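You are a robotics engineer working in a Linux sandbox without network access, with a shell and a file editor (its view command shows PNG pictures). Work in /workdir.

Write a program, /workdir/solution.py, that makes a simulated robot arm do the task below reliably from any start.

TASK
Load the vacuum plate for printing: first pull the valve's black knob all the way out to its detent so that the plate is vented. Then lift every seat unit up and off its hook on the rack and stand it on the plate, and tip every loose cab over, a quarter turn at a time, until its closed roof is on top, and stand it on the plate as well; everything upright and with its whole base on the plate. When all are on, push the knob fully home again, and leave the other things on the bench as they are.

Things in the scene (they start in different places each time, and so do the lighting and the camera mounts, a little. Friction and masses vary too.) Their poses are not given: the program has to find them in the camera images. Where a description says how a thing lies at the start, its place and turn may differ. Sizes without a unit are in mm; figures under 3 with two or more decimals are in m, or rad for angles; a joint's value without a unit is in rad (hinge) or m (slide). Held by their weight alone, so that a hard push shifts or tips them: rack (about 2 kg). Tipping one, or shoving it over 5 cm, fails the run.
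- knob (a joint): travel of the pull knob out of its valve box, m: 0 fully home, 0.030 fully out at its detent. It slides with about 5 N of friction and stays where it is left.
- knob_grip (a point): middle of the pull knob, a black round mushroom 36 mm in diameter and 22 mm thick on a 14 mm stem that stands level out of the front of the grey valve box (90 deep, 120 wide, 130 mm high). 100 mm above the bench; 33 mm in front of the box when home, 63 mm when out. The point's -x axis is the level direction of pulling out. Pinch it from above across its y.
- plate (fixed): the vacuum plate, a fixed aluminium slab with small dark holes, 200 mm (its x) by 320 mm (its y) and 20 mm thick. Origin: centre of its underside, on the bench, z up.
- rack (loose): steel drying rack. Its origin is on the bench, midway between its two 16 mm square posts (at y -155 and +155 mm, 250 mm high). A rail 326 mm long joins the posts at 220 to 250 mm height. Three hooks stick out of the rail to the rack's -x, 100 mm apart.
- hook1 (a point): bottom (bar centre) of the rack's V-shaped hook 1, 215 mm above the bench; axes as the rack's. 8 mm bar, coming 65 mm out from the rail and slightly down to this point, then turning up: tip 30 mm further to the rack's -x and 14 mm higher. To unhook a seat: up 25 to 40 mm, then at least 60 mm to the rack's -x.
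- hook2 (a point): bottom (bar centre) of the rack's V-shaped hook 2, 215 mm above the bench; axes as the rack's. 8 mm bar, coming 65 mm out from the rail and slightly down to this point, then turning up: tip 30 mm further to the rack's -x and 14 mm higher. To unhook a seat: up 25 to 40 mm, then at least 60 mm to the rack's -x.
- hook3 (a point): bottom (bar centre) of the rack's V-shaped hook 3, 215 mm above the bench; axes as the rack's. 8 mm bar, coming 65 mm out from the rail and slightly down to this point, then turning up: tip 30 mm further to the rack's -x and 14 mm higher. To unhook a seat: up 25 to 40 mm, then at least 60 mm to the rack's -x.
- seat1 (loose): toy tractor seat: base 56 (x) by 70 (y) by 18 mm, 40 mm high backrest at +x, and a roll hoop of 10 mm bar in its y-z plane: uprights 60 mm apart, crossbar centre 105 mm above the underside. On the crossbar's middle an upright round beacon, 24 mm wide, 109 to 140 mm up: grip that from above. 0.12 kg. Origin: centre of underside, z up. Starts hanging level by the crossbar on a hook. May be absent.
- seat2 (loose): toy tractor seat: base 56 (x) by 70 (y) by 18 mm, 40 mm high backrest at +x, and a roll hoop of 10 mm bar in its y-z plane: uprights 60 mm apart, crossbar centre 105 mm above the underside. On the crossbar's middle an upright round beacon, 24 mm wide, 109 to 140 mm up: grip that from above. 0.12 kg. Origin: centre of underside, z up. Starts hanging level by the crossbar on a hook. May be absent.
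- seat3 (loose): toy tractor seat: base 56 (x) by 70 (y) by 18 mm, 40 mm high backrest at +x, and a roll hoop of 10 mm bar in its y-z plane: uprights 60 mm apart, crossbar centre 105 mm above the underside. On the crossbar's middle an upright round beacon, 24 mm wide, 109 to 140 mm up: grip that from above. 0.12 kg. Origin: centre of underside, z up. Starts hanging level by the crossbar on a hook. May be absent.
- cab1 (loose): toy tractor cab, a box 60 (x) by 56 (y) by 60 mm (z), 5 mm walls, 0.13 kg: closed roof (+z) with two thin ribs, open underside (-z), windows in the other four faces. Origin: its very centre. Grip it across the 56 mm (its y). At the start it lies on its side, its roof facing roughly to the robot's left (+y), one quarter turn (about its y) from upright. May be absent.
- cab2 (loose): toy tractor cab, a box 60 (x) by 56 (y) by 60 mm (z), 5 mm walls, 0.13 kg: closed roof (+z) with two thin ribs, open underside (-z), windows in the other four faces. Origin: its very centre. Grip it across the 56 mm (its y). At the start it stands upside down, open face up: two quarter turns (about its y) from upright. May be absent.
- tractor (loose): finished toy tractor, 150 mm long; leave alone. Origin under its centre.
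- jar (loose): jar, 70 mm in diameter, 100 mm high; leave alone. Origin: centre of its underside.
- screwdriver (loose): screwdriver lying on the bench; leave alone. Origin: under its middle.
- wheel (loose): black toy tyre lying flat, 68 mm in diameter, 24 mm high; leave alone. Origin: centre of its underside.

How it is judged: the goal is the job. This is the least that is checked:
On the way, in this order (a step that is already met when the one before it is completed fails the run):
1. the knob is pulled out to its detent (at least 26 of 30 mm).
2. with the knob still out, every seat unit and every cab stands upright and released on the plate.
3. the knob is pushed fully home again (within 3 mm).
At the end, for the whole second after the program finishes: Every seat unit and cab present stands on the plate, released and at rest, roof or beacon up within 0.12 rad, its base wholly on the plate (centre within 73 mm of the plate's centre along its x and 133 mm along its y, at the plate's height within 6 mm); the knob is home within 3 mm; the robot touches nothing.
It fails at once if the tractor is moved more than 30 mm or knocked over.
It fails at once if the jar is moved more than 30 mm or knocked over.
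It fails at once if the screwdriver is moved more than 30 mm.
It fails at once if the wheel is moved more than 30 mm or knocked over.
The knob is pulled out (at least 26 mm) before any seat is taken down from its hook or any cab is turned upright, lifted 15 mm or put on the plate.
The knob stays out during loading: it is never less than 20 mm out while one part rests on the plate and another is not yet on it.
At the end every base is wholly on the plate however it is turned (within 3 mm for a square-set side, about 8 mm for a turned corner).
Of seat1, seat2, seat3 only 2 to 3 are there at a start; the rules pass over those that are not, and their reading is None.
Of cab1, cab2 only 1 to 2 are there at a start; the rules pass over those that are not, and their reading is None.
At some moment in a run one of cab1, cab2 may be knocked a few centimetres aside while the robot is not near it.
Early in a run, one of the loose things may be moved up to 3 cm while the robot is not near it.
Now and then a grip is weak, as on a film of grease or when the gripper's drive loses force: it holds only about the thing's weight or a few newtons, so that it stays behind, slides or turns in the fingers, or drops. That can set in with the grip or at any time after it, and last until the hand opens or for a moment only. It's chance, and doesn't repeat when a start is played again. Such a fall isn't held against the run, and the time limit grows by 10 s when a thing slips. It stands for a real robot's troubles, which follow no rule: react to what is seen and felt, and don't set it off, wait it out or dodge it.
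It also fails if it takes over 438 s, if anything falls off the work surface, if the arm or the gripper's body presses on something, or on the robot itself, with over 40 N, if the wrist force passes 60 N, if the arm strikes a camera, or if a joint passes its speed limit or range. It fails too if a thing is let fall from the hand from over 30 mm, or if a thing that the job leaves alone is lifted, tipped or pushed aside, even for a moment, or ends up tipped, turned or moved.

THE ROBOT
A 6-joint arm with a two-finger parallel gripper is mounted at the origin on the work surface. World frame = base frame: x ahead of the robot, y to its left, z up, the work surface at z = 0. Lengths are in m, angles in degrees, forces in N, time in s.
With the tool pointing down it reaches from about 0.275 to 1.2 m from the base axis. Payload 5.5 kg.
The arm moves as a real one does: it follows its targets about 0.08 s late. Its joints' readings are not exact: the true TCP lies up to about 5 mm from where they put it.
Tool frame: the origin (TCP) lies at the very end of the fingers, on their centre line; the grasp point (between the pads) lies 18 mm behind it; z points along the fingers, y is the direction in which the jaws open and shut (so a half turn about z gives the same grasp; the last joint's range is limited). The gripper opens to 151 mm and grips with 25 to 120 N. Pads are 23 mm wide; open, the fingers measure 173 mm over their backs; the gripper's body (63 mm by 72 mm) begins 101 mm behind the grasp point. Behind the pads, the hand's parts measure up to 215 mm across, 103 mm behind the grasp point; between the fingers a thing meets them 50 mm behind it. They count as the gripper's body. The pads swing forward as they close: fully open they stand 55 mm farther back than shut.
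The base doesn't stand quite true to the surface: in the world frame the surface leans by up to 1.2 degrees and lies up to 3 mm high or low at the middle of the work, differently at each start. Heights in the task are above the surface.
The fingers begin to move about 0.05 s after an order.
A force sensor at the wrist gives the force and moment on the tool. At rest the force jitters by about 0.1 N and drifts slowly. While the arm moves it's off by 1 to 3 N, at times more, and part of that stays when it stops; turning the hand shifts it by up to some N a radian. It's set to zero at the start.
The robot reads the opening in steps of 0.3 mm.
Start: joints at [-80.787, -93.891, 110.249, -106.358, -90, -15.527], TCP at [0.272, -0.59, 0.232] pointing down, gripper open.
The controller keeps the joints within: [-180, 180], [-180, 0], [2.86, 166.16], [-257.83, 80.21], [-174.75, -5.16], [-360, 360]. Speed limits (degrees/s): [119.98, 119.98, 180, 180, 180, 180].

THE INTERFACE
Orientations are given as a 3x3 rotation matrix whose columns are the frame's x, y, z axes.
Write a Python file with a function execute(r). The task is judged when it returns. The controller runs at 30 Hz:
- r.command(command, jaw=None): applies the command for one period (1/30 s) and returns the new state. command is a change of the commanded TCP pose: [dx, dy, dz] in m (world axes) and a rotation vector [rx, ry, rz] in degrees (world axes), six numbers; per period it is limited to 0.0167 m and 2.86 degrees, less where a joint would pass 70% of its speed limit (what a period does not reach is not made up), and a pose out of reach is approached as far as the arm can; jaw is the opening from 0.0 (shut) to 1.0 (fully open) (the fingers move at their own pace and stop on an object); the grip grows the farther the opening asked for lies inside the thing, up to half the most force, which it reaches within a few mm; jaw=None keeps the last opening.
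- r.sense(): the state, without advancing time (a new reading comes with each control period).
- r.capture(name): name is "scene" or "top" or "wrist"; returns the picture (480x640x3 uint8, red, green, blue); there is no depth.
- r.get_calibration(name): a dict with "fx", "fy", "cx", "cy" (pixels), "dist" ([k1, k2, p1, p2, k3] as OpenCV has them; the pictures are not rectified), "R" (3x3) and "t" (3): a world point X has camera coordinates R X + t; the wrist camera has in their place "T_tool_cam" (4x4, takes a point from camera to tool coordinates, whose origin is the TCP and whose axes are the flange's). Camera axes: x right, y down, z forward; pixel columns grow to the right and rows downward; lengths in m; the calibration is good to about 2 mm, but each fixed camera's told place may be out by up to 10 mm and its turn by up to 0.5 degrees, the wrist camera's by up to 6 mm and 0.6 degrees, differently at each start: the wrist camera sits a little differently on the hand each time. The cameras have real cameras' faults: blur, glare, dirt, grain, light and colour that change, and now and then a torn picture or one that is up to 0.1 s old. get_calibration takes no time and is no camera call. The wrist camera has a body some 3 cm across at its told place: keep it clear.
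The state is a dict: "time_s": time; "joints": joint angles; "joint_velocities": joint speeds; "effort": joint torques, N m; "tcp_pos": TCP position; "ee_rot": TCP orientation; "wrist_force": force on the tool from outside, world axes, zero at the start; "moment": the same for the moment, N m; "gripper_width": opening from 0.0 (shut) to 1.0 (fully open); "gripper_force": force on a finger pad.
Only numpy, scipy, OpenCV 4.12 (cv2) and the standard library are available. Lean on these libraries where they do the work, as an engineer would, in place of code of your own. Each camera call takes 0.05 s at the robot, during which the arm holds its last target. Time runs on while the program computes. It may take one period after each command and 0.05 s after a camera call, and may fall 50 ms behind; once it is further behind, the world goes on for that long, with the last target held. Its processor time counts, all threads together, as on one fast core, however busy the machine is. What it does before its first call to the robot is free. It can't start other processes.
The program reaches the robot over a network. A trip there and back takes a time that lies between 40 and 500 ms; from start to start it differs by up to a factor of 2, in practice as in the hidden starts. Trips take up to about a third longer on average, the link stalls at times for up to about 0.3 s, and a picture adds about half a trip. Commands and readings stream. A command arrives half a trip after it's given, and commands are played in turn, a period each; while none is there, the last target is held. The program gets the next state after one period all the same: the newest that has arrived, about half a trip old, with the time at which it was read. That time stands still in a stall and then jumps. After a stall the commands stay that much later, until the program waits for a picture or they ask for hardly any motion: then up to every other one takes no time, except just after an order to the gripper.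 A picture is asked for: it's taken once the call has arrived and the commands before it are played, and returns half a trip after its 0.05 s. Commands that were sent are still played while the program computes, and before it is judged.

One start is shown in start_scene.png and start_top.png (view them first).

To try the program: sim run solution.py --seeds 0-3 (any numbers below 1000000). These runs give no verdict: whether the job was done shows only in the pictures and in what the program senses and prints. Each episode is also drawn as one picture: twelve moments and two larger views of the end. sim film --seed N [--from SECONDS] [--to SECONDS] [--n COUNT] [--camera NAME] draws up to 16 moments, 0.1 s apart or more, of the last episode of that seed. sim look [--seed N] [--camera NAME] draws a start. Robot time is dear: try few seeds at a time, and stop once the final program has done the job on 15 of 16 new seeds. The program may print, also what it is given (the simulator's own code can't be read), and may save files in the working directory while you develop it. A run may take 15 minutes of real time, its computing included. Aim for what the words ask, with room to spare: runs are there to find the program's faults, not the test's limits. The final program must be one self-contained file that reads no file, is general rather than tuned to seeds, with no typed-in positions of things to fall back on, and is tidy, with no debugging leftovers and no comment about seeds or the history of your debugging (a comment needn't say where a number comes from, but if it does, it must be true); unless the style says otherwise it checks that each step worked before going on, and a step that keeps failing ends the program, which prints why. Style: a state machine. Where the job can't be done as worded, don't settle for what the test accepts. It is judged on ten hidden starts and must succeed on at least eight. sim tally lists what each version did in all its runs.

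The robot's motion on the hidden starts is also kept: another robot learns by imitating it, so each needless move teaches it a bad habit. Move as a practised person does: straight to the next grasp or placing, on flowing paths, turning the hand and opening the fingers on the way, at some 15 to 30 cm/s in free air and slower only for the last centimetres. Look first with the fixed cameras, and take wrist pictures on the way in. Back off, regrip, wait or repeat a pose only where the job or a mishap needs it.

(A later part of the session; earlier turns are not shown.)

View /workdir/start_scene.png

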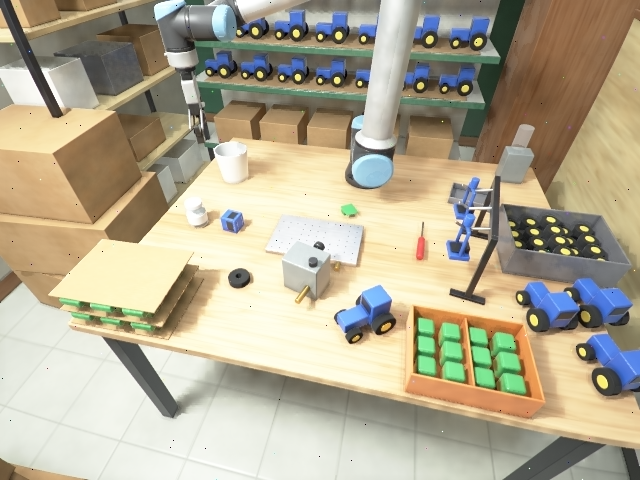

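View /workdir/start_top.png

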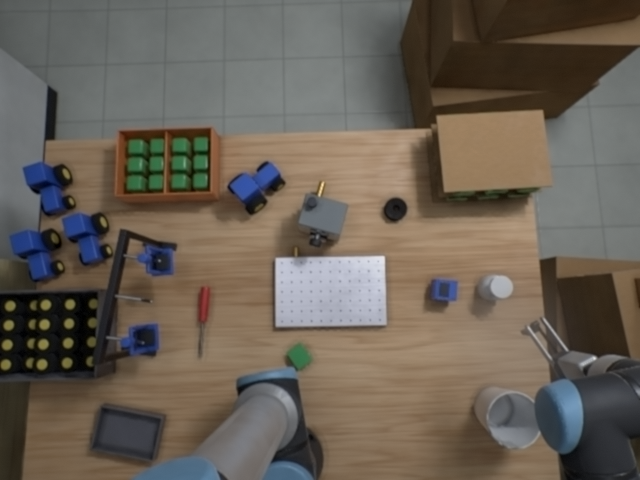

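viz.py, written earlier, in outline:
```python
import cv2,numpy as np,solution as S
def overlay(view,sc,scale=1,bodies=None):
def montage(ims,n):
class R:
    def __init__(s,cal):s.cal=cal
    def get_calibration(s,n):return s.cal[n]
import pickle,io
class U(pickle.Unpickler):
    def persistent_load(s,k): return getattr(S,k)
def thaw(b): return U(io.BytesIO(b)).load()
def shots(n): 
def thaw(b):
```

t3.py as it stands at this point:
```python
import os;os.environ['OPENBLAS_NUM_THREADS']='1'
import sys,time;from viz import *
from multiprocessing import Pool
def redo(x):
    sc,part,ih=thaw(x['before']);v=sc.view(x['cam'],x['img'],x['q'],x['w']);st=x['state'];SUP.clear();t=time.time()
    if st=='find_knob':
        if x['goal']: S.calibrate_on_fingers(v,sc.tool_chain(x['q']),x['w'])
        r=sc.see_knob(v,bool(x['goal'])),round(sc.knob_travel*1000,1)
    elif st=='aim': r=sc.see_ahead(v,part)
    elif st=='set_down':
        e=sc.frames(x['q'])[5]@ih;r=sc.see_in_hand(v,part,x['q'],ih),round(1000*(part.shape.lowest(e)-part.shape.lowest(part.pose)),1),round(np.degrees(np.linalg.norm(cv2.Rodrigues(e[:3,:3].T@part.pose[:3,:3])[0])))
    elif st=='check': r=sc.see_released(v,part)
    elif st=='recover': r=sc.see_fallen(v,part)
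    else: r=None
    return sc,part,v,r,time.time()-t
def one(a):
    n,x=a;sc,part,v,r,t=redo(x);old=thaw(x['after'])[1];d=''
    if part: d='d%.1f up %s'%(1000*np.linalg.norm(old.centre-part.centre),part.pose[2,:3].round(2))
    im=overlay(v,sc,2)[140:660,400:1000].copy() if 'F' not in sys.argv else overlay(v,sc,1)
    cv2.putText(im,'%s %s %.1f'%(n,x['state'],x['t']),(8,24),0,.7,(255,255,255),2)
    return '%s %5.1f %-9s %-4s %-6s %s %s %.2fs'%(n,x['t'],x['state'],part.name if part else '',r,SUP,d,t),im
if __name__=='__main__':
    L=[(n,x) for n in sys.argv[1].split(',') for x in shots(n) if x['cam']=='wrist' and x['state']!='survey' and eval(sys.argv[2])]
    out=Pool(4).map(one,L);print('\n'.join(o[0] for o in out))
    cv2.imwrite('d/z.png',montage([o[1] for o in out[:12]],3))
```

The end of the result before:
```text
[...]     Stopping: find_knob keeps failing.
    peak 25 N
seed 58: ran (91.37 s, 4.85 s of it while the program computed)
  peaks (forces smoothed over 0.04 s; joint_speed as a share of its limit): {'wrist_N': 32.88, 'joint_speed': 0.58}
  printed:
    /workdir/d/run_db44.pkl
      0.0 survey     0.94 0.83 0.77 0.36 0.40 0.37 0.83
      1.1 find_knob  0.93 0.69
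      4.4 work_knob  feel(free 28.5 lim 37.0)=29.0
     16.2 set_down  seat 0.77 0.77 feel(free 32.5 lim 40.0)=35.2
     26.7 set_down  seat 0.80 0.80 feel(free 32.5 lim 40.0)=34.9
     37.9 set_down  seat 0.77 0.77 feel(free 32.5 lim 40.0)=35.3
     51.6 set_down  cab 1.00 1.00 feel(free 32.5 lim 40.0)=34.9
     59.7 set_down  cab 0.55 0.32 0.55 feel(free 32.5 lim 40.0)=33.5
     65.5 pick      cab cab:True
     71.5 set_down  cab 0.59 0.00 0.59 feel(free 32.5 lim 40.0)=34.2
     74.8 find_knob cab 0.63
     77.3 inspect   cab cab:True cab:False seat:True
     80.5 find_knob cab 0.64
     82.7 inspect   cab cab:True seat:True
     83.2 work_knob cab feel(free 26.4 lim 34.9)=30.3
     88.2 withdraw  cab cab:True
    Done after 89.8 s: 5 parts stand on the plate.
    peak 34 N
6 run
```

```bash
cd /workdir && python3 t3.py 918f,fa7c,58b1,6bf1 "x['state']=='find_knob' and not 64<x['t']<70"; cp d/z.png d/y.png; cat > t8.py <<'E'
from viz import *
import sys
o=[]
for n,t in eval(sys.argv[1]):
    for x in shots(n):
        if abs(x['t']-t)<.75:
            sc,p,ih=thaw(x[sys.argv[2]]);v=sc.view(x['cam'],x['img'],x['q'],x['w'])
            if x['cam']=='wrist': im=overlay(v,sc,1)
            else:
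                c=(v.project(sc.plate.centre)*3).astype(int);im=overlay(v,sc,3)[c[1]-260:c[1]+220,c[0]-320:c[0]+320].copy()
            cv2.putText(im,'%s %s %.1f'%(n,x['state'],x['t']),(8,24),0,.7,(255,255,255),2);o.append(im)
cv2.imwrite('d/z.png',montage(o,3))
E
python3 t8.py "[('fa7c',19.8),('6bf1',12.6),('6bf1',14),('db44',77.7),('db44',80.3),('5bab',73.5)]" before; grep -B1 -A3 "not where" d/o53.txt
```

View /workdir/d/y.png

View /workdir/d/z.png

```text
918f   4.3 find_knob      (0.0, np.float64(0.0)) [0.45, 0.33]  0.36s
918f   5.5 find_knob      (0.0, np.float64(-0.0)) [0.44, 0.27]  0.36s
918f   6.6 find_knob      (np.float64(0.4553867007207025), np.float64(-2.1)) [0.45, 0.46]  0.34s
918f  63.1 find_knob cab  (0.0, np.float64(25.0)) [0.24] d0.0 up [-0. -0.  1.] 0.14s
fa7c   4.5 find_knob      (np.float64(0.44638209931037787), np.float64(1.0)) [0.57, 0.45]  0.34s
fa7c  48.6 find_knob cab  (np.float64(0.7580870401509862), np.float64(24.4)) [0.76] d0.0 up [ 0. -0.  1.] 0.13s
58b1   4.4 find_knob      (np.float64(0.7310833080516503), np.float64(-2.7)) [0.59, 0.73]  0.37s
58b1  76.6 find_knob cab  (np.float64(0.6924361851417298), np.float64(25.6)) [0.69] d0.0 up [0. 0. 1.] 0.13s
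6bf1   4.2 find_knob      (np.float64(0.5256707311103087), np.float64(-0.8)) [0.9, 0.53]  0.33s
6bf1  44.6 find_knob cab  (np.float64(0.6313669127806254), np.float64(28.9)) [0.63] d0.0 up [ 0. -0.  1.] 0.12s
      9.1 aim       seat
    12.6 s, aim: the seat is not where it was expected
     12.6 recover   seat
     13.7 aim       seat 0.76
     18.7 set_down  seat 0.77 0.77 feel(free 32.5 lim 40.0)=34.2
```

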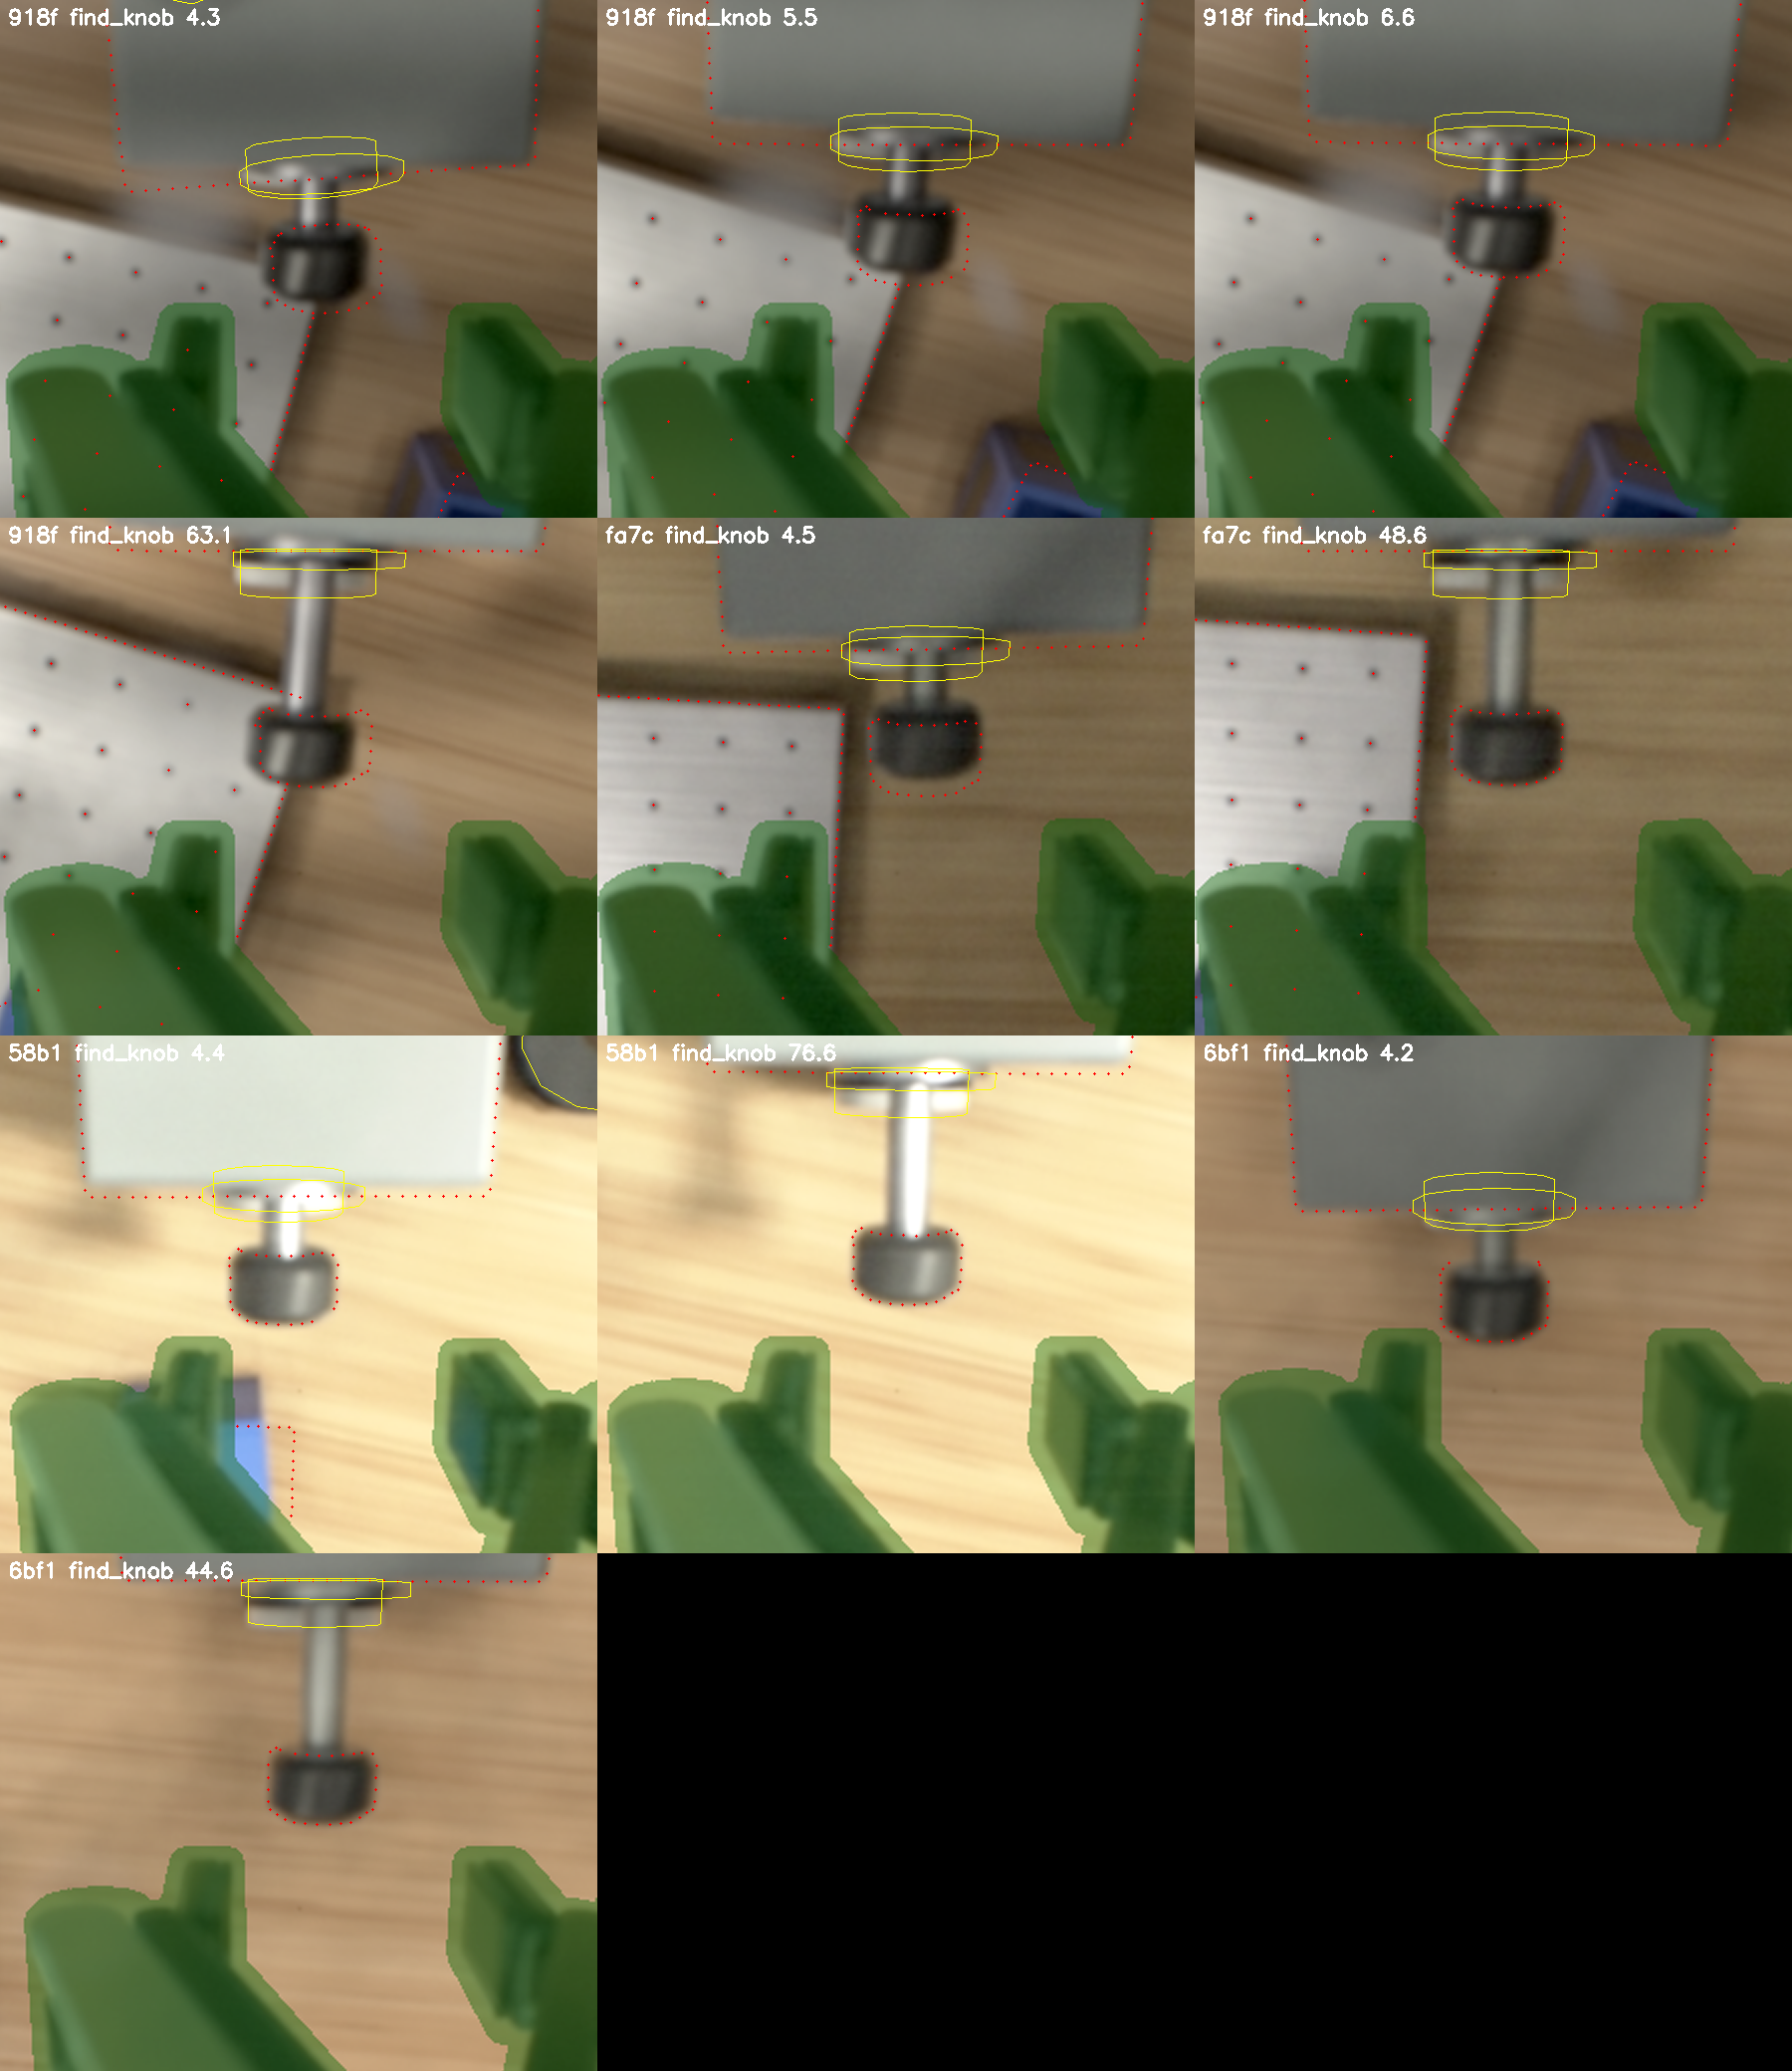

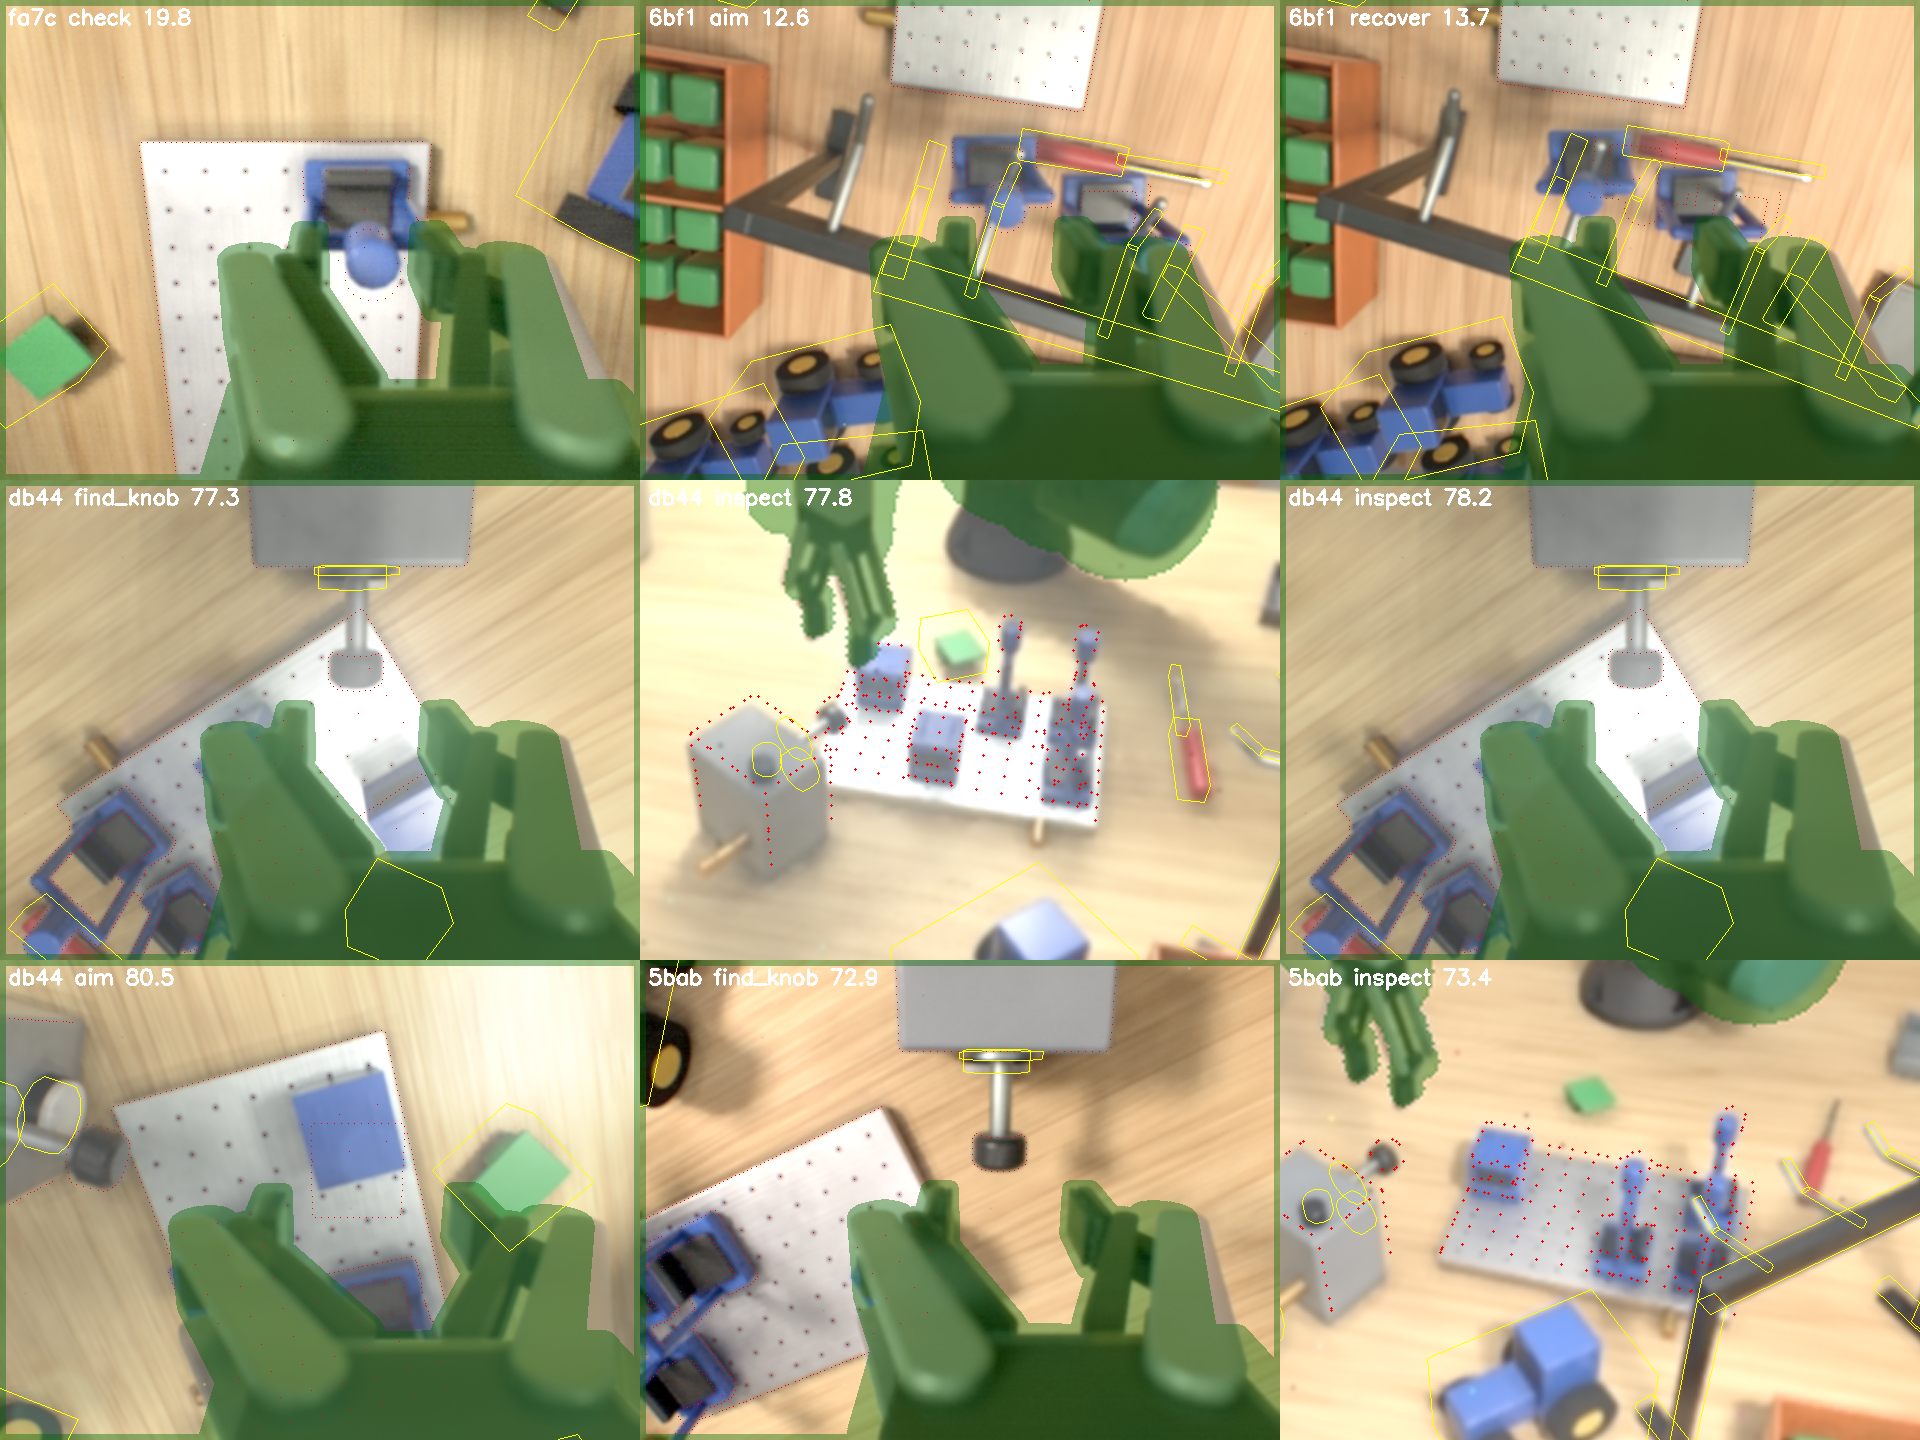

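```bash
cd /workdir && cat > t9.py <<'E'
from viz import *
np.set_printoptions(precision=3,suppress=True,linewidth=200)
sh=shots('6bf1');sc,_,_=thaw(sh[0]['before']);V={x['cam']:sc.view(x['cam'],x['img'],x['q'],x['w']) for x in sh[:3]}
se=S.search
def spy(v,shapes,poses,*a,**k):
    f=se(v,shapes,poses,*a,**k)
    if shapes is S.LOADED_RACK: print('top' if v is V['top'] else 'side',f.pose[:2,3],round(np.degrees(S.heading(f.pose[:3,0]))),'q%.2f seen%.2f sc%.1f'%(f.quality,f.seen,f.score*1e3))
    return f
S.search=spy;sc.survey(V['top'],V['scene'])
o=[overlay(V['top'],sc,2)[320:800,:640],overlay(V['scene'],sc,2)[320:800,640:1280]]
g=lambda m:cv2.cvtColor((255*m).astype(np.uint8),cv2.COLOR_GRAY2BGR)
o.append(cv2.resize(g(V['top'].colours[S.GREY]),None,fx=2,fy=2)[320:800,:640])
for n in('918f','fa7c','58b1'):
    x=[x for x in shots(n) if x['state']=='find_knob'][0];sc,_,_=thaw(x['before']);v=sc.view('wrist',x['img'],x['q'],x['w']);o.append(g(v.colours[S.GREY]))
cv2.imwrite('d/z.png',montage(o,3))
E
python3 t9.py
```

View /workdir/d/z.png

```text
top [0.523 0.315] 80 q0.18 seen1.00 sc5.1
side [0.513 0.32 ] 80 q0.12 seen1.00 sc3.0
top [0.42  0.329] 80 q0.26 seen1.00 sc7.2
side [0.45  0.339] 80 q0.04 seen1.00 sc1.0
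top [0.622 0.293] 80 q0.00 seen1.00 sc0.0
side [0.592 0.298] 80 q0.01 seen1.00 sc0.3
top [0.324 0.346] 80 q0.10 seen1.00 sc2.7
side [0.314 0.316] 80 q-0.11 seen1.00 sc-2.7
top [0.422 0.533] 90 q0.09 seen1.00 sc2.7
side [0.452 0.523] 90 q-0.13 seen1.00 sc-4.3
top [0.518 0.311] 80 q0.19 seen1.00 sc5.4
side [0.523 0.316] 80 q0.14 seen1.00 sc3.5
top [0.42  0.329] 80 q0.26 seen1.00 sc7.1
side [0.45  0.339] 80 q0.04 seen1.00 sc1.0
top [0.322 0.346] 80 q0.11 seen1.00 sc3.0
side [0.312 0.316] 80 q-0.11 seen1.00 sc-2.6
top [0.418 0.329] 82 q0.27 seen1.00 sc7.5
```

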